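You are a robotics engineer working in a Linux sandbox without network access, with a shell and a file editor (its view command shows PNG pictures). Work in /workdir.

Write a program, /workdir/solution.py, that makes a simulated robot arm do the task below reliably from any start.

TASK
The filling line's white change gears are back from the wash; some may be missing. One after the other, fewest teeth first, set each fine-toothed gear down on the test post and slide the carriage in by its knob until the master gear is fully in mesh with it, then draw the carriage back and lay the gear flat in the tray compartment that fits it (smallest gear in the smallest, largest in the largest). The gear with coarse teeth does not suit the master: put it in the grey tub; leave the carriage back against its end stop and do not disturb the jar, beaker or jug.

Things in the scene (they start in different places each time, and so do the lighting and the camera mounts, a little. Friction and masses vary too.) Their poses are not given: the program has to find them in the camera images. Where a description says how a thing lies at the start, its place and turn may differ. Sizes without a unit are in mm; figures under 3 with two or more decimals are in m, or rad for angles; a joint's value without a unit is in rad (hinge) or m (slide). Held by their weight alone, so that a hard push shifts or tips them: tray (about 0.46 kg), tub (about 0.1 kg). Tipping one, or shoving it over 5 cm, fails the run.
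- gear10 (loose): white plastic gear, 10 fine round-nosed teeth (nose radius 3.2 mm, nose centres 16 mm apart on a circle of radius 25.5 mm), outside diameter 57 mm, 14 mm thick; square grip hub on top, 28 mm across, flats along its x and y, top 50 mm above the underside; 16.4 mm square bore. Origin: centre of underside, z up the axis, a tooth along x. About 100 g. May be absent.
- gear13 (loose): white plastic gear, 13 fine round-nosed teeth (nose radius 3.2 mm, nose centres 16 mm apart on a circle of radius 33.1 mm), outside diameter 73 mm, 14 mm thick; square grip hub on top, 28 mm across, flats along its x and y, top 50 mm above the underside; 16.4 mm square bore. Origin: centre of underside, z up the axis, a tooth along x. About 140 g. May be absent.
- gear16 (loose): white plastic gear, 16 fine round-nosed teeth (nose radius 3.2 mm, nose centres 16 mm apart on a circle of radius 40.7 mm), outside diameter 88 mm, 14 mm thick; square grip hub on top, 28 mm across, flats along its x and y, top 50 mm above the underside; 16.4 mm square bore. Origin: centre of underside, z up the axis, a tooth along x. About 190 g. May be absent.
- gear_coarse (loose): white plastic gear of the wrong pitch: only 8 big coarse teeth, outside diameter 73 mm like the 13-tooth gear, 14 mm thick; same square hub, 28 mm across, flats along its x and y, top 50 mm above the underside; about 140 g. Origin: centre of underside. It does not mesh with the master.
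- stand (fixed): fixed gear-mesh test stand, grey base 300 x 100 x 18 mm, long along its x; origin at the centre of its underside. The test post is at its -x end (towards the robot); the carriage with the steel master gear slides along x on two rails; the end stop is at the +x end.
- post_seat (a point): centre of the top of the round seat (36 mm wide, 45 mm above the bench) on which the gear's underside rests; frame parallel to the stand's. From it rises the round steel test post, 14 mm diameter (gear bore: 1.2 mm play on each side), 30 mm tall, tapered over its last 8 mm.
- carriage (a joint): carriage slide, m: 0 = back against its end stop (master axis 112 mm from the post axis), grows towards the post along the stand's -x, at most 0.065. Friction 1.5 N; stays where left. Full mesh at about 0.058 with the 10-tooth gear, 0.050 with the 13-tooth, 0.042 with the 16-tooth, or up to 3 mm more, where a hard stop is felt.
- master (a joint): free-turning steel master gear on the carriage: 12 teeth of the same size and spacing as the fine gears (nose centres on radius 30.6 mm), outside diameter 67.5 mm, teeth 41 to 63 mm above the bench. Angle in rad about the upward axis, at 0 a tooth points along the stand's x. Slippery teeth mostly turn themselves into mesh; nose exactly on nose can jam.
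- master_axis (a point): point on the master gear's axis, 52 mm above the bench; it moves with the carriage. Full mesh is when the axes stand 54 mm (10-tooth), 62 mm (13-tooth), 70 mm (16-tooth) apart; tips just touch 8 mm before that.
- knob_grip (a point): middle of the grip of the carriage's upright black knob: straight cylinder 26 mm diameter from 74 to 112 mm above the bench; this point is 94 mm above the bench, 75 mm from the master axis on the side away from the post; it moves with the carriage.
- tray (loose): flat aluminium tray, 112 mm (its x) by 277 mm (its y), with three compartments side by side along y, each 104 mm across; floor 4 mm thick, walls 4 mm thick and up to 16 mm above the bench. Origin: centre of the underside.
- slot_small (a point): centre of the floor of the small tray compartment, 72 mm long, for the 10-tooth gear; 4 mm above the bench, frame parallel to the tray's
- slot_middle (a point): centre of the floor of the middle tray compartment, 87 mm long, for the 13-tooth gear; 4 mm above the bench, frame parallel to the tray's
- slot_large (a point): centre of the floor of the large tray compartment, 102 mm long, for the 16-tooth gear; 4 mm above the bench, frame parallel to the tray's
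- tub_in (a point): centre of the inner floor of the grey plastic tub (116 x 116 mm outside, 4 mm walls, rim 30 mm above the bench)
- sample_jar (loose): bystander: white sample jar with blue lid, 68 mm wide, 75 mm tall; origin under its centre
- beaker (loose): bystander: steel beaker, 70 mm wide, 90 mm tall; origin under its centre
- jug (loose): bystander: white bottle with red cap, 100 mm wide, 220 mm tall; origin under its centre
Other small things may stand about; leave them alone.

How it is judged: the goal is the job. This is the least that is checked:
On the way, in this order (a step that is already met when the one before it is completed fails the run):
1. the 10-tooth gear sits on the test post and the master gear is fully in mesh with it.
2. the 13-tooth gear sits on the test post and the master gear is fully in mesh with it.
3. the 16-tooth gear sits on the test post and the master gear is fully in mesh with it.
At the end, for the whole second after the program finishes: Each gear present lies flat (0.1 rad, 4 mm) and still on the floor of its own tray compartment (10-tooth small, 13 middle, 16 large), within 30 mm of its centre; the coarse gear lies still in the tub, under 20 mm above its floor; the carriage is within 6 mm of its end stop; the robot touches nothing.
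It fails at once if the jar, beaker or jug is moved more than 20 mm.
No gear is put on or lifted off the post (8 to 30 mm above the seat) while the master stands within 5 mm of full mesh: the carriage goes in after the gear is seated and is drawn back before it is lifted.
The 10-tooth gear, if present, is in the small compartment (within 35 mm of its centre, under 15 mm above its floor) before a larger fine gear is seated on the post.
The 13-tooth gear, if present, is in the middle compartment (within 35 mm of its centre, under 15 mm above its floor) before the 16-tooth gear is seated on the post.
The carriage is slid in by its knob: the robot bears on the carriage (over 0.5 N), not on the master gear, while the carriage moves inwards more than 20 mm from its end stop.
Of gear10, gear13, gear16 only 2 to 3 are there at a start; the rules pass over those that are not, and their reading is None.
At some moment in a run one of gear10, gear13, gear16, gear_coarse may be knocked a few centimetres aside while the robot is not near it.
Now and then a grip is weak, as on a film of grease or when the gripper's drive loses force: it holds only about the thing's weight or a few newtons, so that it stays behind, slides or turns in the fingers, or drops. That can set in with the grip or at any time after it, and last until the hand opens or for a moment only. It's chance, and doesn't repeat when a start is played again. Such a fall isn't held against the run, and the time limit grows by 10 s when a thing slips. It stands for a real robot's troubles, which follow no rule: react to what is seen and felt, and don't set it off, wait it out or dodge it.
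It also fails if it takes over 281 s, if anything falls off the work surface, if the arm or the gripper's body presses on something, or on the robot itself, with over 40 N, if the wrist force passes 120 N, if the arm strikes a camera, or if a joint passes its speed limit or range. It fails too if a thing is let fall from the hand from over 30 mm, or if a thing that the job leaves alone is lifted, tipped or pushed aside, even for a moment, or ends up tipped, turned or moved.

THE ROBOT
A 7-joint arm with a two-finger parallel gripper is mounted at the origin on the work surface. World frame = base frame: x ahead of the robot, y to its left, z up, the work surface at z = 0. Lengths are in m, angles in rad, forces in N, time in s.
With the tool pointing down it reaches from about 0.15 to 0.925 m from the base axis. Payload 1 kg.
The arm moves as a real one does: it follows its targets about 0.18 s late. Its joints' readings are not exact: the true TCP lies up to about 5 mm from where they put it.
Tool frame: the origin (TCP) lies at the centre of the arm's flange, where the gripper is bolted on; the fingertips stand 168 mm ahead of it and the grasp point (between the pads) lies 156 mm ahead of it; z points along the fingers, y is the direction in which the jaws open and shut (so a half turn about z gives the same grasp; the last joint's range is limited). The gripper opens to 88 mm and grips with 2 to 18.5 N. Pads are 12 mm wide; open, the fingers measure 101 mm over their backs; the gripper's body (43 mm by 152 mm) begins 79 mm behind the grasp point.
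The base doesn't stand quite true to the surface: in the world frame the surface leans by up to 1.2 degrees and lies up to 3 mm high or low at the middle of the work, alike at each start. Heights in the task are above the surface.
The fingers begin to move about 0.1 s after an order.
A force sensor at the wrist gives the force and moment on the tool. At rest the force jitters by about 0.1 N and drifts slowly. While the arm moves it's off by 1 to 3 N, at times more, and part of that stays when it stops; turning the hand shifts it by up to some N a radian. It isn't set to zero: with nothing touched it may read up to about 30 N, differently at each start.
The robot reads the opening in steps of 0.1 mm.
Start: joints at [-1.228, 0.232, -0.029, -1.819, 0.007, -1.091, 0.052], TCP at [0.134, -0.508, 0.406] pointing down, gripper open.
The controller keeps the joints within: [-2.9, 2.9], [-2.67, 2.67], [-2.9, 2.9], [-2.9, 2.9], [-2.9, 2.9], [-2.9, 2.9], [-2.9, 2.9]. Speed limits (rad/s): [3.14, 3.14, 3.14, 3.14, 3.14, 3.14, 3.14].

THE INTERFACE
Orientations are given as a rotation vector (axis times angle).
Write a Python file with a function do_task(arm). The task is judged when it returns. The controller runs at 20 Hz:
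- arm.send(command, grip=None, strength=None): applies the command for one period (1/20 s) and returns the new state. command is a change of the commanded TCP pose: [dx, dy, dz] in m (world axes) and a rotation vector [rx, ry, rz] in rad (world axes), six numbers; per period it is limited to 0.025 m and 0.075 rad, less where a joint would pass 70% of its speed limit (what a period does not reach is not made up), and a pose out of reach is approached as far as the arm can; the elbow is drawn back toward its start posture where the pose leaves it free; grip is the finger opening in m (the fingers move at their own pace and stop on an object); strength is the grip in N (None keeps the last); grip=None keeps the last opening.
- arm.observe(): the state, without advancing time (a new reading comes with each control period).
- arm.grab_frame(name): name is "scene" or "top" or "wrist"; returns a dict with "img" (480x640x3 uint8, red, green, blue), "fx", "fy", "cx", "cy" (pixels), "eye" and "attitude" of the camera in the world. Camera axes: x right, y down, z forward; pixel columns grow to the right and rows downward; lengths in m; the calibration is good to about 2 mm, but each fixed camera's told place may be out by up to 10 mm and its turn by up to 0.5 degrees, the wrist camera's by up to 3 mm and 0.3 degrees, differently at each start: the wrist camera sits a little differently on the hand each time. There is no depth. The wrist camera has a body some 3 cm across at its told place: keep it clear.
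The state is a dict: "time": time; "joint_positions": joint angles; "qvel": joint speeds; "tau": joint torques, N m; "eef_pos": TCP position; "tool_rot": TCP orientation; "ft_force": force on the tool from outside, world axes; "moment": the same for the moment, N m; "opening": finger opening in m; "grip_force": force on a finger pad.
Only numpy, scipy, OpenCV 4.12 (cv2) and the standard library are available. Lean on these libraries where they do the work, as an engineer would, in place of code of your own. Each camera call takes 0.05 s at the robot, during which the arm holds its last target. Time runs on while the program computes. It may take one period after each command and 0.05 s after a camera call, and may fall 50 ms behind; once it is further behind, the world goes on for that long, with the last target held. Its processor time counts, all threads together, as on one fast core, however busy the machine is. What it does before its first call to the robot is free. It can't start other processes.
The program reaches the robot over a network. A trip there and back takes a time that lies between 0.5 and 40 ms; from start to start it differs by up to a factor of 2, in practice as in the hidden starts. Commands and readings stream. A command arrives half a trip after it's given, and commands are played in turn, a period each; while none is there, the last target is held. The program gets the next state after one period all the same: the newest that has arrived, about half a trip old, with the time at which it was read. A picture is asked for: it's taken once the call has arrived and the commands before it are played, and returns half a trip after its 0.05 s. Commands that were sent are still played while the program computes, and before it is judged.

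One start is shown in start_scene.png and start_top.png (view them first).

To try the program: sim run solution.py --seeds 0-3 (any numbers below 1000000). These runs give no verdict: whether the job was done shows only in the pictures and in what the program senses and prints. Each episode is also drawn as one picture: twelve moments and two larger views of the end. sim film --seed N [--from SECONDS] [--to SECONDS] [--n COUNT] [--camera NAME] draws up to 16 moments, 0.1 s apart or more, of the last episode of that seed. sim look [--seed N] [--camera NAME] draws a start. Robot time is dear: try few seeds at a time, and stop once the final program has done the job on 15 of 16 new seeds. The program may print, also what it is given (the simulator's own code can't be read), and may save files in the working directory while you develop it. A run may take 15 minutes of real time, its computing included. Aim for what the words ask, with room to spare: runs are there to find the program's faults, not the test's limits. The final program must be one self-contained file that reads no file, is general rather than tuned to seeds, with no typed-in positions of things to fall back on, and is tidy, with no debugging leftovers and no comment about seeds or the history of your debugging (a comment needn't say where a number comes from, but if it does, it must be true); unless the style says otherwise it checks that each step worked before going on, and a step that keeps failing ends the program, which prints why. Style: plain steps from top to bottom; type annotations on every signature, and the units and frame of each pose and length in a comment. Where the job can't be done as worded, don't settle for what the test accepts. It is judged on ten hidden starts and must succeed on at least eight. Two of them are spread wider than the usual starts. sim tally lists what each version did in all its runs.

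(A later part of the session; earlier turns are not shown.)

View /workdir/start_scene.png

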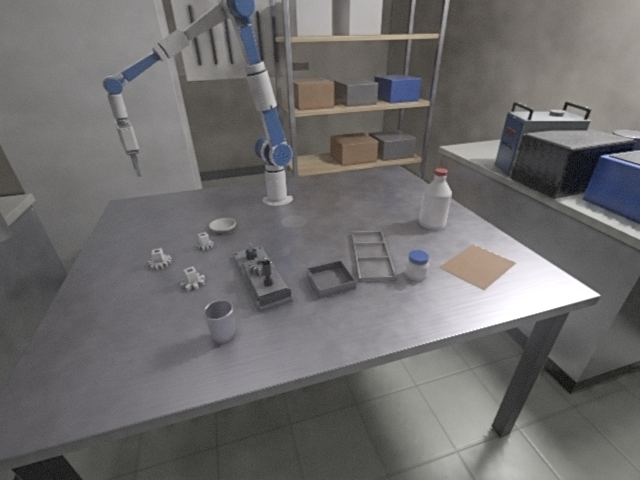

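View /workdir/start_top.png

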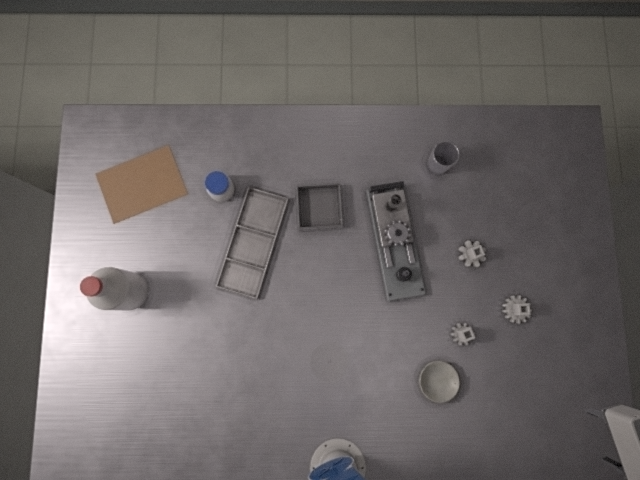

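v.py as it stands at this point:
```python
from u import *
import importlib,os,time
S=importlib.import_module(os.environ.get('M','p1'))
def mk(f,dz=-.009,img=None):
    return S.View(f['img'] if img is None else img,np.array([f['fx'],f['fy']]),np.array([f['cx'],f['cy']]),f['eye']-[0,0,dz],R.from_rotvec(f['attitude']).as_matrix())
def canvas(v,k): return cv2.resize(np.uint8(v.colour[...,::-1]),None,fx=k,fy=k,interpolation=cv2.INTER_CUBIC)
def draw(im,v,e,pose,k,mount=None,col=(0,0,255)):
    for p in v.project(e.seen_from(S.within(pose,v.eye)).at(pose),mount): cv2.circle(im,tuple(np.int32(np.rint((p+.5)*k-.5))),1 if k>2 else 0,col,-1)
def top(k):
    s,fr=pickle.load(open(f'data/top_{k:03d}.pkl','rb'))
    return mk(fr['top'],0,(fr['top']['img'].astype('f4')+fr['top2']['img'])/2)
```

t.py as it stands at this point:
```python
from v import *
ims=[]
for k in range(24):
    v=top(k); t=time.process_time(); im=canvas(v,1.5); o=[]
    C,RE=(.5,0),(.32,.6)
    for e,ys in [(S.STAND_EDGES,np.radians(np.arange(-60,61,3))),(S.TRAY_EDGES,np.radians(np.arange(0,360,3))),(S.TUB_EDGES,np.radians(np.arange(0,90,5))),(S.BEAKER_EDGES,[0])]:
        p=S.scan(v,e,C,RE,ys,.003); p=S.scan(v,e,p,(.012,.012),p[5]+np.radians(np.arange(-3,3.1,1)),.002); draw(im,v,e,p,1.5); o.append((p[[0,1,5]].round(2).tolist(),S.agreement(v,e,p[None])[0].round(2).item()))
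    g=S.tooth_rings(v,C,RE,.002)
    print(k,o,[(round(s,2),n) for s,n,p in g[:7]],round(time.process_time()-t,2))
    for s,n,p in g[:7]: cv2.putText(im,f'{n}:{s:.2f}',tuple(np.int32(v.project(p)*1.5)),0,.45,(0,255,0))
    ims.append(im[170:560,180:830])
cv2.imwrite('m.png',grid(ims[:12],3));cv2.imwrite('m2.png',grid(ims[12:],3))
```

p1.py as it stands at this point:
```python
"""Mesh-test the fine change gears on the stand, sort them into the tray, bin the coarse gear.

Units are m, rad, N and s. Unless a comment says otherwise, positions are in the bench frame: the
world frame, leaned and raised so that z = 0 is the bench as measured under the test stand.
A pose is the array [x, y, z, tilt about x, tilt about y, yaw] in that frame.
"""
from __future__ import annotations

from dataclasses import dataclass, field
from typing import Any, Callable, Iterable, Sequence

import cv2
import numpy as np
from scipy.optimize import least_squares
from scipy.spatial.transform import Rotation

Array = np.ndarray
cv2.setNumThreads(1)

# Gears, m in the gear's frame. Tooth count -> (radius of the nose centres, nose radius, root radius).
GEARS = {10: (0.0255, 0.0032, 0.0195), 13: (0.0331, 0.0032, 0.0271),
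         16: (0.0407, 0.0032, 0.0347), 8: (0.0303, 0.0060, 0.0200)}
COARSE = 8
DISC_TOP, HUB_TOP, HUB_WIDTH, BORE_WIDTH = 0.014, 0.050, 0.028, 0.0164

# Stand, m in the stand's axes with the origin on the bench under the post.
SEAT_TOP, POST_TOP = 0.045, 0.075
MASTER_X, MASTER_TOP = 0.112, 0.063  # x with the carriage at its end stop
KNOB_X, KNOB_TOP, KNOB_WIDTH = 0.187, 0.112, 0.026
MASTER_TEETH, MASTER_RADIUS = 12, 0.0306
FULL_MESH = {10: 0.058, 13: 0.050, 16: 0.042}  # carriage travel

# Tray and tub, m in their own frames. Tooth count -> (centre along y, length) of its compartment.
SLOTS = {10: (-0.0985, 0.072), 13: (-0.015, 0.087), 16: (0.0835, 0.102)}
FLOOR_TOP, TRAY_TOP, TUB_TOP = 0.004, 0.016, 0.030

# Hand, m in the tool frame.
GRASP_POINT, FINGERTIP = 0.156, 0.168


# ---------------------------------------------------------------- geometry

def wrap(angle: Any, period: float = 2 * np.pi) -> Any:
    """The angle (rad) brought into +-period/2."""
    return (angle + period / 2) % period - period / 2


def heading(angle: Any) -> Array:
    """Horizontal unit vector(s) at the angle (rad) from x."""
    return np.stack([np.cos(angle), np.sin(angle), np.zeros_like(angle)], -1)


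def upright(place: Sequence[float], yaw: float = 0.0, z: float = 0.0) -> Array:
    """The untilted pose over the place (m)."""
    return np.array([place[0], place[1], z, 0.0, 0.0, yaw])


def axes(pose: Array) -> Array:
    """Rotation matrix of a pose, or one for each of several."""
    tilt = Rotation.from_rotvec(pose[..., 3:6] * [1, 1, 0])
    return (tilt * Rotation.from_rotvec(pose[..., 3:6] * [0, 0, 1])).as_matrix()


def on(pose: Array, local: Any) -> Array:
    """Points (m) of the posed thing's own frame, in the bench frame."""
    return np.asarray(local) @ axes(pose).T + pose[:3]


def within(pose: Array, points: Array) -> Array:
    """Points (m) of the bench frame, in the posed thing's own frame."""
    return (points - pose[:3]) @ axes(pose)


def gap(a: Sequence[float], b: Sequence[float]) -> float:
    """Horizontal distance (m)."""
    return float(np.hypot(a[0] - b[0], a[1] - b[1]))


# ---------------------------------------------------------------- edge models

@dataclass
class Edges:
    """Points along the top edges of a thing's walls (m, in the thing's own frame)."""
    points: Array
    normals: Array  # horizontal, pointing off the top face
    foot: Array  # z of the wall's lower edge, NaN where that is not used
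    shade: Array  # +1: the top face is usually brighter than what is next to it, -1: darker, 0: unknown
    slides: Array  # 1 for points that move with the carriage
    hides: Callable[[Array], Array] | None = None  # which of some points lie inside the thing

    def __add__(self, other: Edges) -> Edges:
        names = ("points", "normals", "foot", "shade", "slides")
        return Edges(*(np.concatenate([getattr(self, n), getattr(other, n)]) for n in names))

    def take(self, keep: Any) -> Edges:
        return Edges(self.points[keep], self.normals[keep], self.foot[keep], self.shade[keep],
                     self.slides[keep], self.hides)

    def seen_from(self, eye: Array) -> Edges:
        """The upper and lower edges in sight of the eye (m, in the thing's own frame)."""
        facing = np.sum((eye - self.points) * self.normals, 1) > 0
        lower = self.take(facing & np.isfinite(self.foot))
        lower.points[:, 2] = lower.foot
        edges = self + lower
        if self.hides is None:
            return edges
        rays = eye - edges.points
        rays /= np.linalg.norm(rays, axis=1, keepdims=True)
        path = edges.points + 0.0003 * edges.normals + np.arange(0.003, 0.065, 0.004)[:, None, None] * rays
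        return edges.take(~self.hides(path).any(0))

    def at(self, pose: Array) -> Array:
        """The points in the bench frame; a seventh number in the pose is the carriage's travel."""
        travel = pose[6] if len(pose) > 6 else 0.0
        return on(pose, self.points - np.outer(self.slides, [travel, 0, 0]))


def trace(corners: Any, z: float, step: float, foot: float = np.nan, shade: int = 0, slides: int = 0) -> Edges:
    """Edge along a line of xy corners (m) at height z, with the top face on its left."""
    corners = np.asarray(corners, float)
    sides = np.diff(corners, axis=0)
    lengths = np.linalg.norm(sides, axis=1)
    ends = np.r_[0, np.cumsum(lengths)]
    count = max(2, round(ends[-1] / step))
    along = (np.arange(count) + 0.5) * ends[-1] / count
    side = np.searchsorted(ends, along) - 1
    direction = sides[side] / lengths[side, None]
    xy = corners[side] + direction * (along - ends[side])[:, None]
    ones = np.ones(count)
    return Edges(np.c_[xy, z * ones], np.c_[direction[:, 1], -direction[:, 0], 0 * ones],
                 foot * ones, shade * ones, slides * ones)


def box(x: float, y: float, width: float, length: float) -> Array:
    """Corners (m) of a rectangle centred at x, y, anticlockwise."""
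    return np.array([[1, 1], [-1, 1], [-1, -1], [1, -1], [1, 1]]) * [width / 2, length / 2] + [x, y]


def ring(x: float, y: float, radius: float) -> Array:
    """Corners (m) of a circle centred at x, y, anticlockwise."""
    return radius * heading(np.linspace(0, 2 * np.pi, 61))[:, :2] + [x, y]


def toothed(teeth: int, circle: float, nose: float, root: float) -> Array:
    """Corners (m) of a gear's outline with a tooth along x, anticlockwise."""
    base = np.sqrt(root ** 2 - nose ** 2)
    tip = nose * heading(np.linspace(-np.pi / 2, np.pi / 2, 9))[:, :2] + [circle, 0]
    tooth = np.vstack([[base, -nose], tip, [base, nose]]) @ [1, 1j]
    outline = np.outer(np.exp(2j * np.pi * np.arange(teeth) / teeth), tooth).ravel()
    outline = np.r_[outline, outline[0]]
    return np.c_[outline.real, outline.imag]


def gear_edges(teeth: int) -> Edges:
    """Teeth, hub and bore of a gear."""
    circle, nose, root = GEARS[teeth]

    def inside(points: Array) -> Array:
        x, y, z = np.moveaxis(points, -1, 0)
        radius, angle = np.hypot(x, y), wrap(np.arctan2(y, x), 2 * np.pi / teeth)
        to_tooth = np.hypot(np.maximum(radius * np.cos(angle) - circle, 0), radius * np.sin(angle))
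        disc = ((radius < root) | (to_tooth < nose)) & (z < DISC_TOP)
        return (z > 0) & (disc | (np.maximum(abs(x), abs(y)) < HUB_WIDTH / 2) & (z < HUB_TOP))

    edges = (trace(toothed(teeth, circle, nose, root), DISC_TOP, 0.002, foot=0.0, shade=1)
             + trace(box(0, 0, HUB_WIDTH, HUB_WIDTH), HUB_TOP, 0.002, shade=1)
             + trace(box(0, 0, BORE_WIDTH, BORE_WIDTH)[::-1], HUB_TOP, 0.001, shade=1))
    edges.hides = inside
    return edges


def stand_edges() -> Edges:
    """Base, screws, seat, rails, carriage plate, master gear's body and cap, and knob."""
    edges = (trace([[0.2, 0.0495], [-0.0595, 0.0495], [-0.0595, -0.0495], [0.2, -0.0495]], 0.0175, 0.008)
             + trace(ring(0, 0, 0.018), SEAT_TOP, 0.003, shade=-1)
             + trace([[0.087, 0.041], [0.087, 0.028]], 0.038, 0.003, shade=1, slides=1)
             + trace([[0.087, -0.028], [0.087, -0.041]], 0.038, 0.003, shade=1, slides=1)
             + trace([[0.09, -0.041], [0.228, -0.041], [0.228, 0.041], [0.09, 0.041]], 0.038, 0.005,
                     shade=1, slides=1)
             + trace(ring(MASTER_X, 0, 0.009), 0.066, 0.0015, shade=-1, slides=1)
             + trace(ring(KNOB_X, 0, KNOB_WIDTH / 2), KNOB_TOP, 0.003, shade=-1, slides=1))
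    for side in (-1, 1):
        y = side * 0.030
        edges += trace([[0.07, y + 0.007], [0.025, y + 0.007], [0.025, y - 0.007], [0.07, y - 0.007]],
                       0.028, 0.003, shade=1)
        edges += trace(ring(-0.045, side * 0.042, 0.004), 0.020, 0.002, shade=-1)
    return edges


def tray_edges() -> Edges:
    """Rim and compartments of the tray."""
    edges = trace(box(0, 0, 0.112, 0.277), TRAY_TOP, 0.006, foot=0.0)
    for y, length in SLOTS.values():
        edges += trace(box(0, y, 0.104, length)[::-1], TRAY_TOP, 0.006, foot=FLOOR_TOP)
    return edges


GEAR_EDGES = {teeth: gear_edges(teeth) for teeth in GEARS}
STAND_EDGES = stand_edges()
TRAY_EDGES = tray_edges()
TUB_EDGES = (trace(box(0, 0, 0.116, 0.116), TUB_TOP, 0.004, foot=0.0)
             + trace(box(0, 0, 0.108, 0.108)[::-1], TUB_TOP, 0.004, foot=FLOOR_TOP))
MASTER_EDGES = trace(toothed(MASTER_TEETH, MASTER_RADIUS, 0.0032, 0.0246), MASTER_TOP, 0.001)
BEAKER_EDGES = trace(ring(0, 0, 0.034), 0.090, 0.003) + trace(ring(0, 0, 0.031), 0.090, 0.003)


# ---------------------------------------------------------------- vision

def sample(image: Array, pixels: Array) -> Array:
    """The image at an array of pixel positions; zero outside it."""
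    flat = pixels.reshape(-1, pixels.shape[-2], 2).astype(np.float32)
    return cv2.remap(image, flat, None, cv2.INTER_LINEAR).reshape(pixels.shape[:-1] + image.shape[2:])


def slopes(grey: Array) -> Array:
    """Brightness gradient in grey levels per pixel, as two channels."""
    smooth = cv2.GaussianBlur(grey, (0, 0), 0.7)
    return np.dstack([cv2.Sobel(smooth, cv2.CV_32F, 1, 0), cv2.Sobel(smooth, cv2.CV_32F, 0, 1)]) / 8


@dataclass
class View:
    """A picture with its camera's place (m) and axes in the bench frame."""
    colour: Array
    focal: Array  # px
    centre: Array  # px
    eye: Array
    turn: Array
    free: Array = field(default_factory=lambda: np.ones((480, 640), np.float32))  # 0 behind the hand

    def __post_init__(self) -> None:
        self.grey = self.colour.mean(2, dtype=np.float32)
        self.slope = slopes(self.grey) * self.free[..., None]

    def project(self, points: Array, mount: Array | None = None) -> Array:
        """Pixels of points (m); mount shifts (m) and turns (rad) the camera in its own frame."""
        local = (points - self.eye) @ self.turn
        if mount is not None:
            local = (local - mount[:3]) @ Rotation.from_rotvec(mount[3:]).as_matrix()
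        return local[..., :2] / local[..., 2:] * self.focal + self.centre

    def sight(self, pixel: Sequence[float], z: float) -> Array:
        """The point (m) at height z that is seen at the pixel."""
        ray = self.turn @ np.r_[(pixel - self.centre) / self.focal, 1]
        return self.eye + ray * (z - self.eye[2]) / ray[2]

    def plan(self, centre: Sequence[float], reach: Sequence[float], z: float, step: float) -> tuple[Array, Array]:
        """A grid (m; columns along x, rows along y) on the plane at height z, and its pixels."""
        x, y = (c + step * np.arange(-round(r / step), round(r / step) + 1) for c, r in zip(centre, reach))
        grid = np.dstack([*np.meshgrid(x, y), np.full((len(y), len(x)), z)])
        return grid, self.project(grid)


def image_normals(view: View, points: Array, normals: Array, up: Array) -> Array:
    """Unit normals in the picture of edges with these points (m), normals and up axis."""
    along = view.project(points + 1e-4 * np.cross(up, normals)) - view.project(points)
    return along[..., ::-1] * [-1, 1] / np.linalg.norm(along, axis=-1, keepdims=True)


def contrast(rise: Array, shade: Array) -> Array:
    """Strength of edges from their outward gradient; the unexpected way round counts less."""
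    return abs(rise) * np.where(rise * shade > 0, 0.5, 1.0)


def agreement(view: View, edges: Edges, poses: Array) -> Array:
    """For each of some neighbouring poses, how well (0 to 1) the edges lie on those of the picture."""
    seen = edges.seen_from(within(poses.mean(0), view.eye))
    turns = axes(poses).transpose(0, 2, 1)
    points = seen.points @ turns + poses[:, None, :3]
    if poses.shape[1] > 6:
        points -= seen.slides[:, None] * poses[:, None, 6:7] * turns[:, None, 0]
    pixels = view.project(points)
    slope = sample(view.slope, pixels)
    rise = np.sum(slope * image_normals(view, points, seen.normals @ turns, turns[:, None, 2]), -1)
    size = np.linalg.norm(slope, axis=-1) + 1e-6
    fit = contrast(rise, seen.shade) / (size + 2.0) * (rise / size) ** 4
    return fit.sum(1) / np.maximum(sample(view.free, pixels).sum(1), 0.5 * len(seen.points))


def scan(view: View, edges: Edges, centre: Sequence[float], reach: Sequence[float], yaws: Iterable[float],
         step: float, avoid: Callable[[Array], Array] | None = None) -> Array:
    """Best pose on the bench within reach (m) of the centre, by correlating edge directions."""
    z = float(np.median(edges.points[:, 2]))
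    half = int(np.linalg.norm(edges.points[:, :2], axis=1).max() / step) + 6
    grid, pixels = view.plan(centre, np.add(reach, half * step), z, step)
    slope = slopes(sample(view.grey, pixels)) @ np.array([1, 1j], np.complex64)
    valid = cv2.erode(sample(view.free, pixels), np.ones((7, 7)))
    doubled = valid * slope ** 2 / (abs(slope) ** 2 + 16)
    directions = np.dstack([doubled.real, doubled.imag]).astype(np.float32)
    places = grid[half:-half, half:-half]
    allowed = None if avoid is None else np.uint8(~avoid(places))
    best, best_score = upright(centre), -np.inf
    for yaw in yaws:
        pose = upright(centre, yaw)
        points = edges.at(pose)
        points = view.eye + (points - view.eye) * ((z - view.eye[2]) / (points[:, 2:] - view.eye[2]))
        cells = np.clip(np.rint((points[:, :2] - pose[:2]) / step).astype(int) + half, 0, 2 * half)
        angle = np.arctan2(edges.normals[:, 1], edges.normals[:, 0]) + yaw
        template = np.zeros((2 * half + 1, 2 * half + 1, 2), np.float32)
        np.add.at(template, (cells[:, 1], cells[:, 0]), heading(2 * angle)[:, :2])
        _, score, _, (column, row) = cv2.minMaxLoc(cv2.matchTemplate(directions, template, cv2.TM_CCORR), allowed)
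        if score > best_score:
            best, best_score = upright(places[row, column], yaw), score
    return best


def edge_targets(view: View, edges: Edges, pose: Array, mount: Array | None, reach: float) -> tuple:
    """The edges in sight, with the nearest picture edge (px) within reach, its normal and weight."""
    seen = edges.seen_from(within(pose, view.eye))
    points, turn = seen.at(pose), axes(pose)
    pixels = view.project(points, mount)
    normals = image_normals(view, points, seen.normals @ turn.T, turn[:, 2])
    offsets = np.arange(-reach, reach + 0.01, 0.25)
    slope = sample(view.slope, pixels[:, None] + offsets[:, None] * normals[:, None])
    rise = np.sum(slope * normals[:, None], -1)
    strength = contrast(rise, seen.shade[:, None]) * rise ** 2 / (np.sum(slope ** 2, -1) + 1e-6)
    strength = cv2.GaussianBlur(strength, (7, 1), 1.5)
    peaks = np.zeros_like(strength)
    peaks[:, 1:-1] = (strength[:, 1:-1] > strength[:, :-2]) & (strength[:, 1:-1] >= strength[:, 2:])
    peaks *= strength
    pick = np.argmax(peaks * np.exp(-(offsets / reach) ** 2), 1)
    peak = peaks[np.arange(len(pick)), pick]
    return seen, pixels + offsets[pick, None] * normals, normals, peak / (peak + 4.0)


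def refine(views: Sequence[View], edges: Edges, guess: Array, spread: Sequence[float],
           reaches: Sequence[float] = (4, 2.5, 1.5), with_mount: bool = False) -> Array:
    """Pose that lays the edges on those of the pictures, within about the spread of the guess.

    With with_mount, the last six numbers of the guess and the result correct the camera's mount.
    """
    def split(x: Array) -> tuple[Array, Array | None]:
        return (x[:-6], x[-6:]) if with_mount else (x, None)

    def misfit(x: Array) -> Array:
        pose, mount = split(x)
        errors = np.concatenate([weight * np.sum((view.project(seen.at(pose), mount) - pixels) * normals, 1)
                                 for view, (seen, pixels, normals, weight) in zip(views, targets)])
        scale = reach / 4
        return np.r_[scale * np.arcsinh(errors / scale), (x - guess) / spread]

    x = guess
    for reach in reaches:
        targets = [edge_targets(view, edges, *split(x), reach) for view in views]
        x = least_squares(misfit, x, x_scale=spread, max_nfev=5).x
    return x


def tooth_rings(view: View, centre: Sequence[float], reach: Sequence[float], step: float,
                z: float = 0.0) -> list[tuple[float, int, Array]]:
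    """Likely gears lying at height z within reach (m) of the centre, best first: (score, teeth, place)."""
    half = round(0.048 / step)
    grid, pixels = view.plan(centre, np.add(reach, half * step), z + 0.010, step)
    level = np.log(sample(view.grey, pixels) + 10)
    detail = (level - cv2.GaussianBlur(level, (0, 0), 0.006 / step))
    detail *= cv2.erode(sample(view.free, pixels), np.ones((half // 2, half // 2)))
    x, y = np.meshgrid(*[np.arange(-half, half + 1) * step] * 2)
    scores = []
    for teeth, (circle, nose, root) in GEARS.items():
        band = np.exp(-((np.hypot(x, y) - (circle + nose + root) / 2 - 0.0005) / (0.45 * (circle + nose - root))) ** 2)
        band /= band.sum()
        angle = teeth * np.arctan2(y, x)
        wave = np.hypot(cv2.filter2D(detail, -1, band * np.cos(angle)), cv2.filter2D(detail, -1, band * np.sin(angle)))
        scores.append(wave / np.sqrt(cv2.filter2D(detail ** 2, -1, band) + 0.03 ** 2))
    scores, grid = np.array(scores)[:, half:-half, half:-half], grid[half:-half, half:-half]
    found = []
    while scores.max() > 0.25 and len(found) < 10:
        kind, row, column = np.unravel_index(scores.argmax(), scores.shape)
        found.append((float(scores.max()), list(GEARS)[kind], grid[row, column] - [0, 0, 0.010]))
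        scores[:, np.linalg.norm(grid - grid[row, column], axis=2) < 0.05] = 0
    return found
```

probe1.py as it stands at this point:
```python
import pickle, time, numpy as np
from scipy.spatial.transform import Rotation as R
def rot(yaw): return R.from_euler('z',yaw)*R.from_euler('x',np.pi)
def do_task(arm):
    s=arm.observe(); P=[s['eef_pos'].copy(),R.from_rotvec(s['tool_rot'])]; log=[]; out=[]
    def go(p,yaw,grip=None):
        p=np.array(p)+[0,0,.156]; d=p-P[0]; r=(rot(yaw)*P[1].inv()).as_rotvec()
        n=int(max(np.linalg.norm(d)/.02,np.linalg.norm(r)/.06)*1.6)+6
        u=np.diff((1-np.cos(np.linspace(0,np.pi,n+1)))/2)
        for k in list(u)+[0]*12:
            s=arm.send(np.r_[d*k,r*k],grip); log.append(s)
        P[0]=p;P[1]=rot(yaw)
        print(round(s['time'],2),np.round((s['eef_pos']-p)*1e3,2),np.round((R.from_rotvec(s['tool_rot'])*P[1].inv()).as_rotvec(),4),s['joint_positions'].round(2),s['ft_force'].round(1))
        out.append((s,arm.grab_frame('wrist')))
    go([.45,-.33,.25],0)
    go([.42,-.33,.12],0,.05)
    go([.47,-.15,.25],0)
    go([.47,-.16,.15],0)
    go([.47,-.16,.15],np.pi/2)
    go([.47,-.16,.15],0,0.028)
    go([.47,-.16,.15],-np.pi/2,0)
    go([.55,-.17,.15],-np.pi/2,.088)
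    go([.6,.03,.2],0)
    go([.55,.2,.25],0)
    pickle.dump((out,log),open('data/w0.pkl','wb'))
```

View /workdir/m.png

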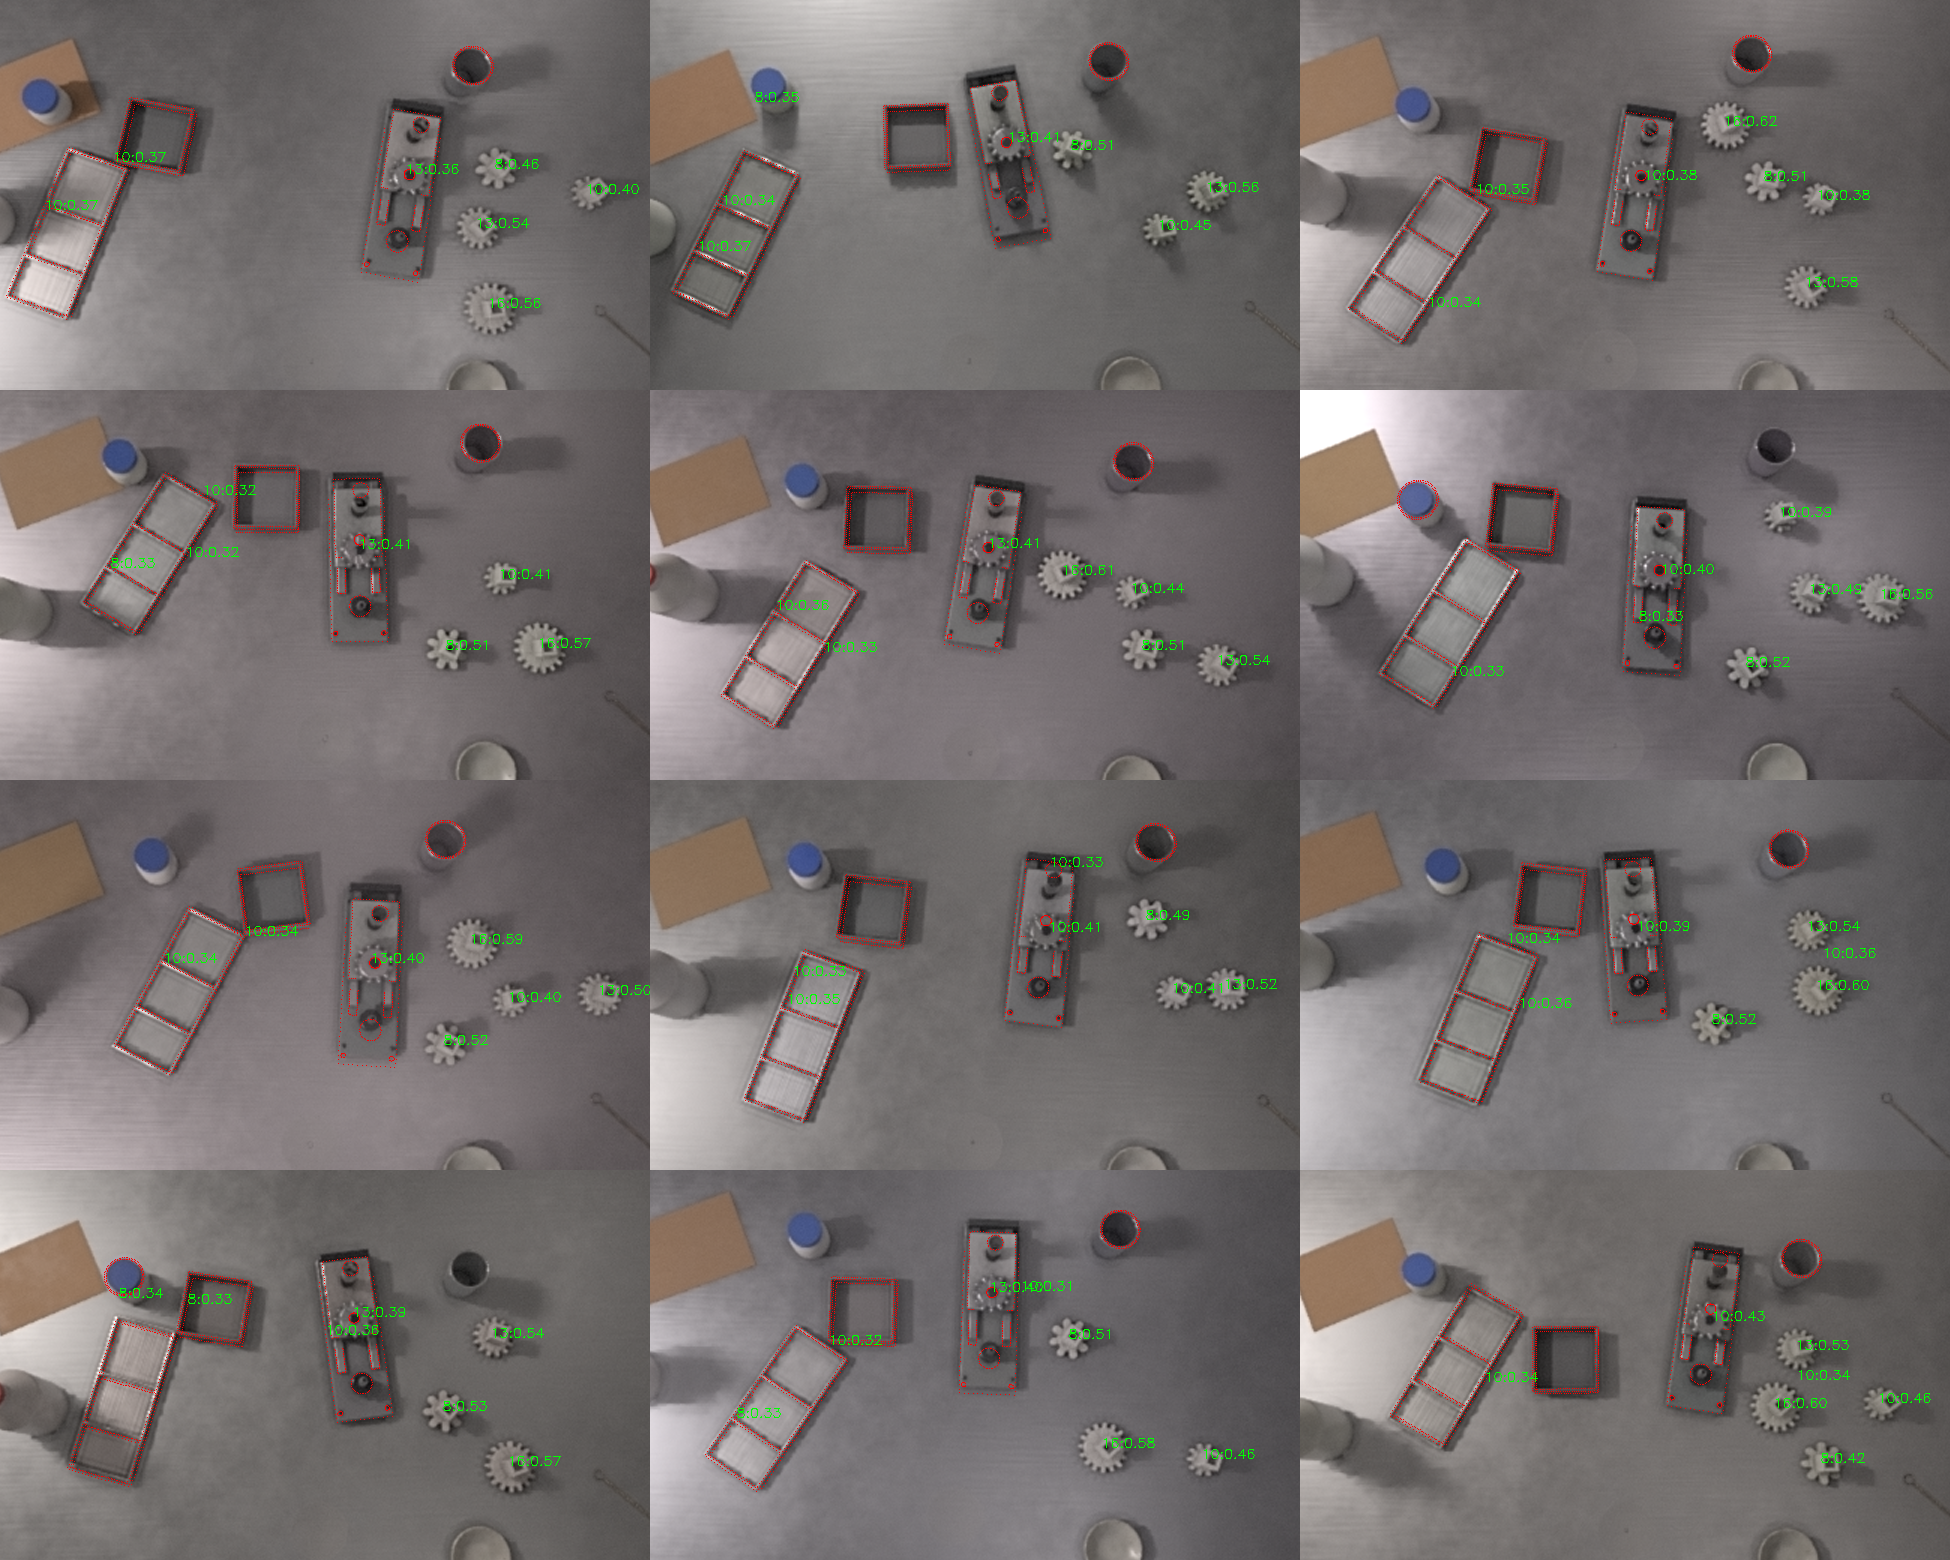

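```bash
cd /workdir; python3 - <<'E'
s=open('p1.py').read()
a=s.index('def scan('); b=s.index('def edge_targets(')
s=s[:a]+'''def best_of(view: View, edges: Edges, pose: Array, changes: Array) -> Array:
    """The pose plus whichever row of changes fits the picture best."""
    return pose + changes[np.argmax(agreement(view, edges, pose + changes))]


def score(view: View, edges: Edges, pose: Array) -> float:
    """How well (0 to 1) the edges lie on those of the picture at the pose."""
    return float(agreement(view, edges, pose[None])[0])


def scan(view: View, edges: Edges, centre: Array, reach: Sequence[float], yaws: Iterable[float],
         step: float, avoid: Callable[[Array], Array] | None = None) -> Array:
    """Best upright pose level with the centre and within reach of it (m), by correlating edge directions."""
    z = centre[2] + float(np.median(edges.points[:, 2]))
    half = int((np.linalg.norm(edges.points[:, :2], axis=1).max() + 0.015) / step)
    grid, pixels = view.plan(centre, np.add(reach, half * step), z, step)
    slope = slopes(sample(view.grey, pixels)) @ np.array([1, 1j], np.complex64)
    valid = cv2.erode(sample(view.free, pixels), np.ones((7, 7)))
    doubled = valid * slope ** 2 / (abs(slope) ** 2 + 16)
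    directions = np.dstack([doubled.real, doubled.imag]).astype(np.float32)
    places = grid[half:-half, half:-half]
    allowed = None if avoid is None else np.uint8(~avoid(places))
    best, best_fit = upright(centre), -np.inf
    for yaw in yaws:
        pose = upright(centre, yaw, centre[2])
        seen = edges.seen_from(within(pose, view.eye))
        points = seen.at(pose)
        points = view.eye + (points - view.eye) * ((z - view.eye[2]) / (points[:, 2:] - view.eye[2]))
        cells = np.clip(np.rint((points[:, :2] - pose[:2]) / step).astype(int) + half, 0, 2 * half)
        angle = np.arctan2(seen.normals[:, 1], seen.normals[:, 0]) + yaw
        template = np.zeros((2 * half + 1, 2 * half + 1, 2), np.float32)
        np.add.at(template, (cells[:, 1], cells[:, 0]), heading(2 * angle)[:, :2] / len(angle))
        _, fit, _, (column, row) = cv2.minMaxLoc(cv2.matchTemplate(directions, template, cv2.TM_CCORR), allowed)
        if fit > best_fit:
            best, best_fit = upright(places[row, column], yaw, centre[2]), fit
    return best


'''+s[b:]
a=s.index('def refine('); b=s.index('def tooth_rings(')
s=s[:a]+'''def edge_errors(view: View, targets: tuple, pose: Array, mount: Array | None, scale: float) -> Array:
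    """Distances (px) of the edges from their targets, softened beyond the scale (px)."""
    seen, pixels, normals, weight = targets
    errors = np.sum((view.project(seen.at(pose), mount) - pixels) * normals, 1)
    return weight * scale * np.arctan(errors / scale)


def refine(view: View, edges: Edges, guess: Array, spread: Sequence[float]) -> Array:
    """Pose that lays the edges on those of the picture, within about the spread of the guess."""
    pose = guess
    for reach in (4.0, 2.5, 1.5):
        targets = edge_targets(view, edges, pose, reach)
        pose = least_squares(lambda x: np.r_[edge_errors(view, targets, x, None, reach / 2), (x - guess) / spread],
                             pose, x_scale=spread, max_nfev=6).x
    return pose


'''+s[b:]
s=s.replace("pose: Array, mount: Array | None, reach: float) -> tuple:","pose: Array, reach: float) -> tuple:").replace("pixels = view.project(points, mount)\n    normals","pixels = view.project(points)\n    normals")
s+='''

def fit_stand(view: View, guess: Array) -> Array:
    """Pose of the stand and, seventh, the carriage's travel (m), from a wrist picture."""
    fixed = STAND_EDGES.take(STAND_EDGES.slides == 0)
    yaws = guess[5] + np.radians(np.arange(-4, 4.1, 2))
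    trials = [scan(view, fixed, guess[:3] + [0, 0, rise], (0.035, 0.035), yaws, 0.0015) for rise in (-0.008, 0, 0.008)]
    trials = [refine(view, fixed, pose, [0.003, 0.003, 0.005, 0.003, 0.003, 0.03]) for pose in trials]
    pose = max(trials, key=lambda trial: score(view, fixed, trial))
    return follow_stand(view, np.r_[pose, 0.0], [0.003, 0.003, 0.005, 0.01, 0.01, 0.02, 0.002])


def follow_stand(view: View, stand: Array, spread: Sequence[float]) -> Array:
    """The stand's pose made exact, with the carriage's travel (m) found anew."""
    travels = np.outer(np.arange(-0.003, 0.068, 0.0005), [0, 0, 0, 0, 0, 0, 1])
    moving = STAND_EDGES.take(STAND_EDGES.slides == 1)
    return refine(view, STAND_EDGES, best_of(view, moving, np.r_[stand[:6], 0.0], travels), spread)


def fit_mount(views: Sequence[View], stands: Sequence[Array]) -> tuple[Array, Array]:
    """The one stand pose and wrist camera correction that explain pictures taken at several yaws."""
    targets = [edge_targets(view, STAND_EDGES, stand, 1.5) for view, stand in zip(views, stands)]
    spread = np.array([0.002] * 3 + [0.003] * 3) / 3
    x = np.r_[np.mean(stands, 0), np.zeros(6)]
    for scale in (20.0, 1.0):
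        x = least_squares(lambda x: np.concatenate([x[7:] / spread] + [
            edge_errors(view, target, x[:7], x[7:], scale) for view, target in zip(views, targets)]),
            x, x_scale=0.002, max_nfev=15).x
    return x[:7], x[7:]


def fit_gear(view: View, teeth: int, place: Array) -> tuple[Array, float]:
    """Pose and score of a gear that lies flat within a few mm of the place (m)."""
    edges = GEAR_EDGES[teeth]
    yaws = np.arange(0, 2 * np.pi / np.gcd(teeth, 4), np.radians(4))
    pose = refine(view, edges, scan(view, edges, place, (0.006, 0.006), yaws, 0.001),
                  [0.003, 0.003, 0.001, 0.005, 0.005, 0.05])
    return pose, score(view, edges, pose)
'''
open('p1.py','w').write(s)
E
cat > t.py <<'E'
from v import *
o,l=pickle.load(open('data/w0.pkl','rb'))
V=[mk(f,0) for s,f in o]
for v in V: v.free[400:]=0; v.__post_init__()
vs=[V[i] for i in (3,4,6,7)]; st=[]
for v in vs:
    t=time.process_time(); st.append(S.fit_stand(v,S.upright([.465,-.115],-.2))); print(st[-1],S.score(v,S.STAND_EDGES,st[-1]),time.process_time()-t)
t=time.process_time();p,m=S.fit_mount(vs,st); print(p,m,time.process_time()-t)
ims=[]
for v in vs:
    im=canvas(v,3); draw(im,v,S.STAND_EDGES,p,3,m); c=np.int32(v.project(S.on(p,[.09,0,.03]))*3); ims.append(cv2.getRectSubPix(im,(1300,500) if v is not vs[0] else (500,1300),tuple(map(float,c))))
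ims[0]=np.rot90(ims[0])
cv2.imwrite('m.png',np.vstack(ims))
V=[mk(f) for s,f in o]
for i,uv in [(1,(253,167)),(6,(327,90)),(6,(508,72)),(0,(454,128)),(0,(308,82))]:
    v=V[i]; t=time.process_time(); r=S.tooth_rings(v,v.sight(uv,.01),(.04,.04),.001); print([(round(a,2),b) for a,b,c in r],time.process_time()-t)
    for n in S.GEARS: t=time.process_time();p,s=S.fit_gear(v,n,r[0][2]); print('  ',n,p,round(s,2),round(time.process_time()-t,2))
E
python3 t.py
```

View /workdir/m.png

```text
[ 0.456  -0.1277 -0.0053  0.0135 -0.0066 -0.175   0.0083] 0.7287685417242188 0.21323792399999997
[ 0.4564 -0.1285 -0.0064  0.0177  0.0019 -0.1732  0.0084] 0.7444031250385634 0.19434314100000005
[ 0.4563 -0.1276 -0.0065 -0.0001  0.0017 -0.1761  0.0082] 0.6156122839839039 0.19095069100000006
[ 0.4567 -0.1276 -0.0065  0.001   0.0134 -0.1728  0.0094] 0.573019982420072 0.20634792299999982
[ 0.4565 -0.1279 -0.0063  0.0131  0.0003 -0.1739  0.0084] [-0.0001 -0.0008 -0.0003 -0.0008  0.0006  0.    ] 0.20220350900000006
[(0.56, 13), (0.26, 10)] 0.028870468000000038
   10 [ 0.4789 -0.2752  0.0004 -0.0019 -0.0038  0.7195] 0.36 0.09
   13 [ 0.4746 -0.2701  0.001   0.0068  0.0003  2.282 ] 0.77 0.2
   16 [ 0.4686 -0.2647 -0.      0.0005  0.0003  0.9349] 0.29 0.08
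   8 [ 0.4744 -0.2702 -0.0001  0.0013  0.0013  0.7339] 0.4 0.07
[(0.53, 13), (0.26, 10)] 0.03582503500000023
   10 [ 0.4754 -0.2707 -0.0004 -0.0006  0.0001  2.29  ] 0.42 0.1
   13 [ 0.4756 -0.2701  0.0005  0.0039 -0.0001  2.2812] 0.78 0.23
   16 [ 0.4702 -0.2757 -0.0001 -0.0016  0.      0.8264] 0.33 0.08
   8 [ 0.4755 -0.2705 -0.0003  0.0009  0.0002  0.7463] 0.38 0.07
[(0.5, 16)] 0.037078955000000136
   10 [ 0.3373 -0.2837 -0.0001 -0.     -0.0006  1.6992] 0.39 0.1
   13 [ 0.3374 -0.2827  0.      0.0001 -0.0009  4.8875] 0.39 0.21
   16 [ 0.3382 -0.283   0.0013  0.0054 -0.      0.1259] 0.7 0.09
   8 [ 0.3372 -0.2835 -0.0002  0.0018  0.0001  0.1214] 0.37 0.07
[(0.39, 10)] 0.0318408330000004
   10 [ 0.5361 -0.4669 -0.0001  0.002   0.0014  0.6888] 0.6 0.1
   13 [ 0.5404 -0.4723 -0.0001 -0.0011 -0.0012  0.5624] 0.29 0.2
   16 [ 0.5362 -0.4671 -0.0001  0.0003 -0.0001  0.6926] 0.26 0.08
   8 [ 0.5363 -0.467  -0.0001  0.0007 -0.0004  0.7336] 0.37 0.07
[(0.5, 8)] 0.032637994999999975
   10 [ 0.5805 -0.3088 -0.0001 -0.0005  0.0001  0.8964] 0.4 0.09
   13 [ 0.5805 -0.3085 -0.0001  0.001   0.0002  3.9733] 0.38 0.21
   16 [ 0.5765 -0.3134  0.0001  0.0004  0.0003  0.8537] 0.2 0.08
   8 [ 0.5803 -0.308   0.0001  0.0057  0.0002  0.8644] 0.73 0.07
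```

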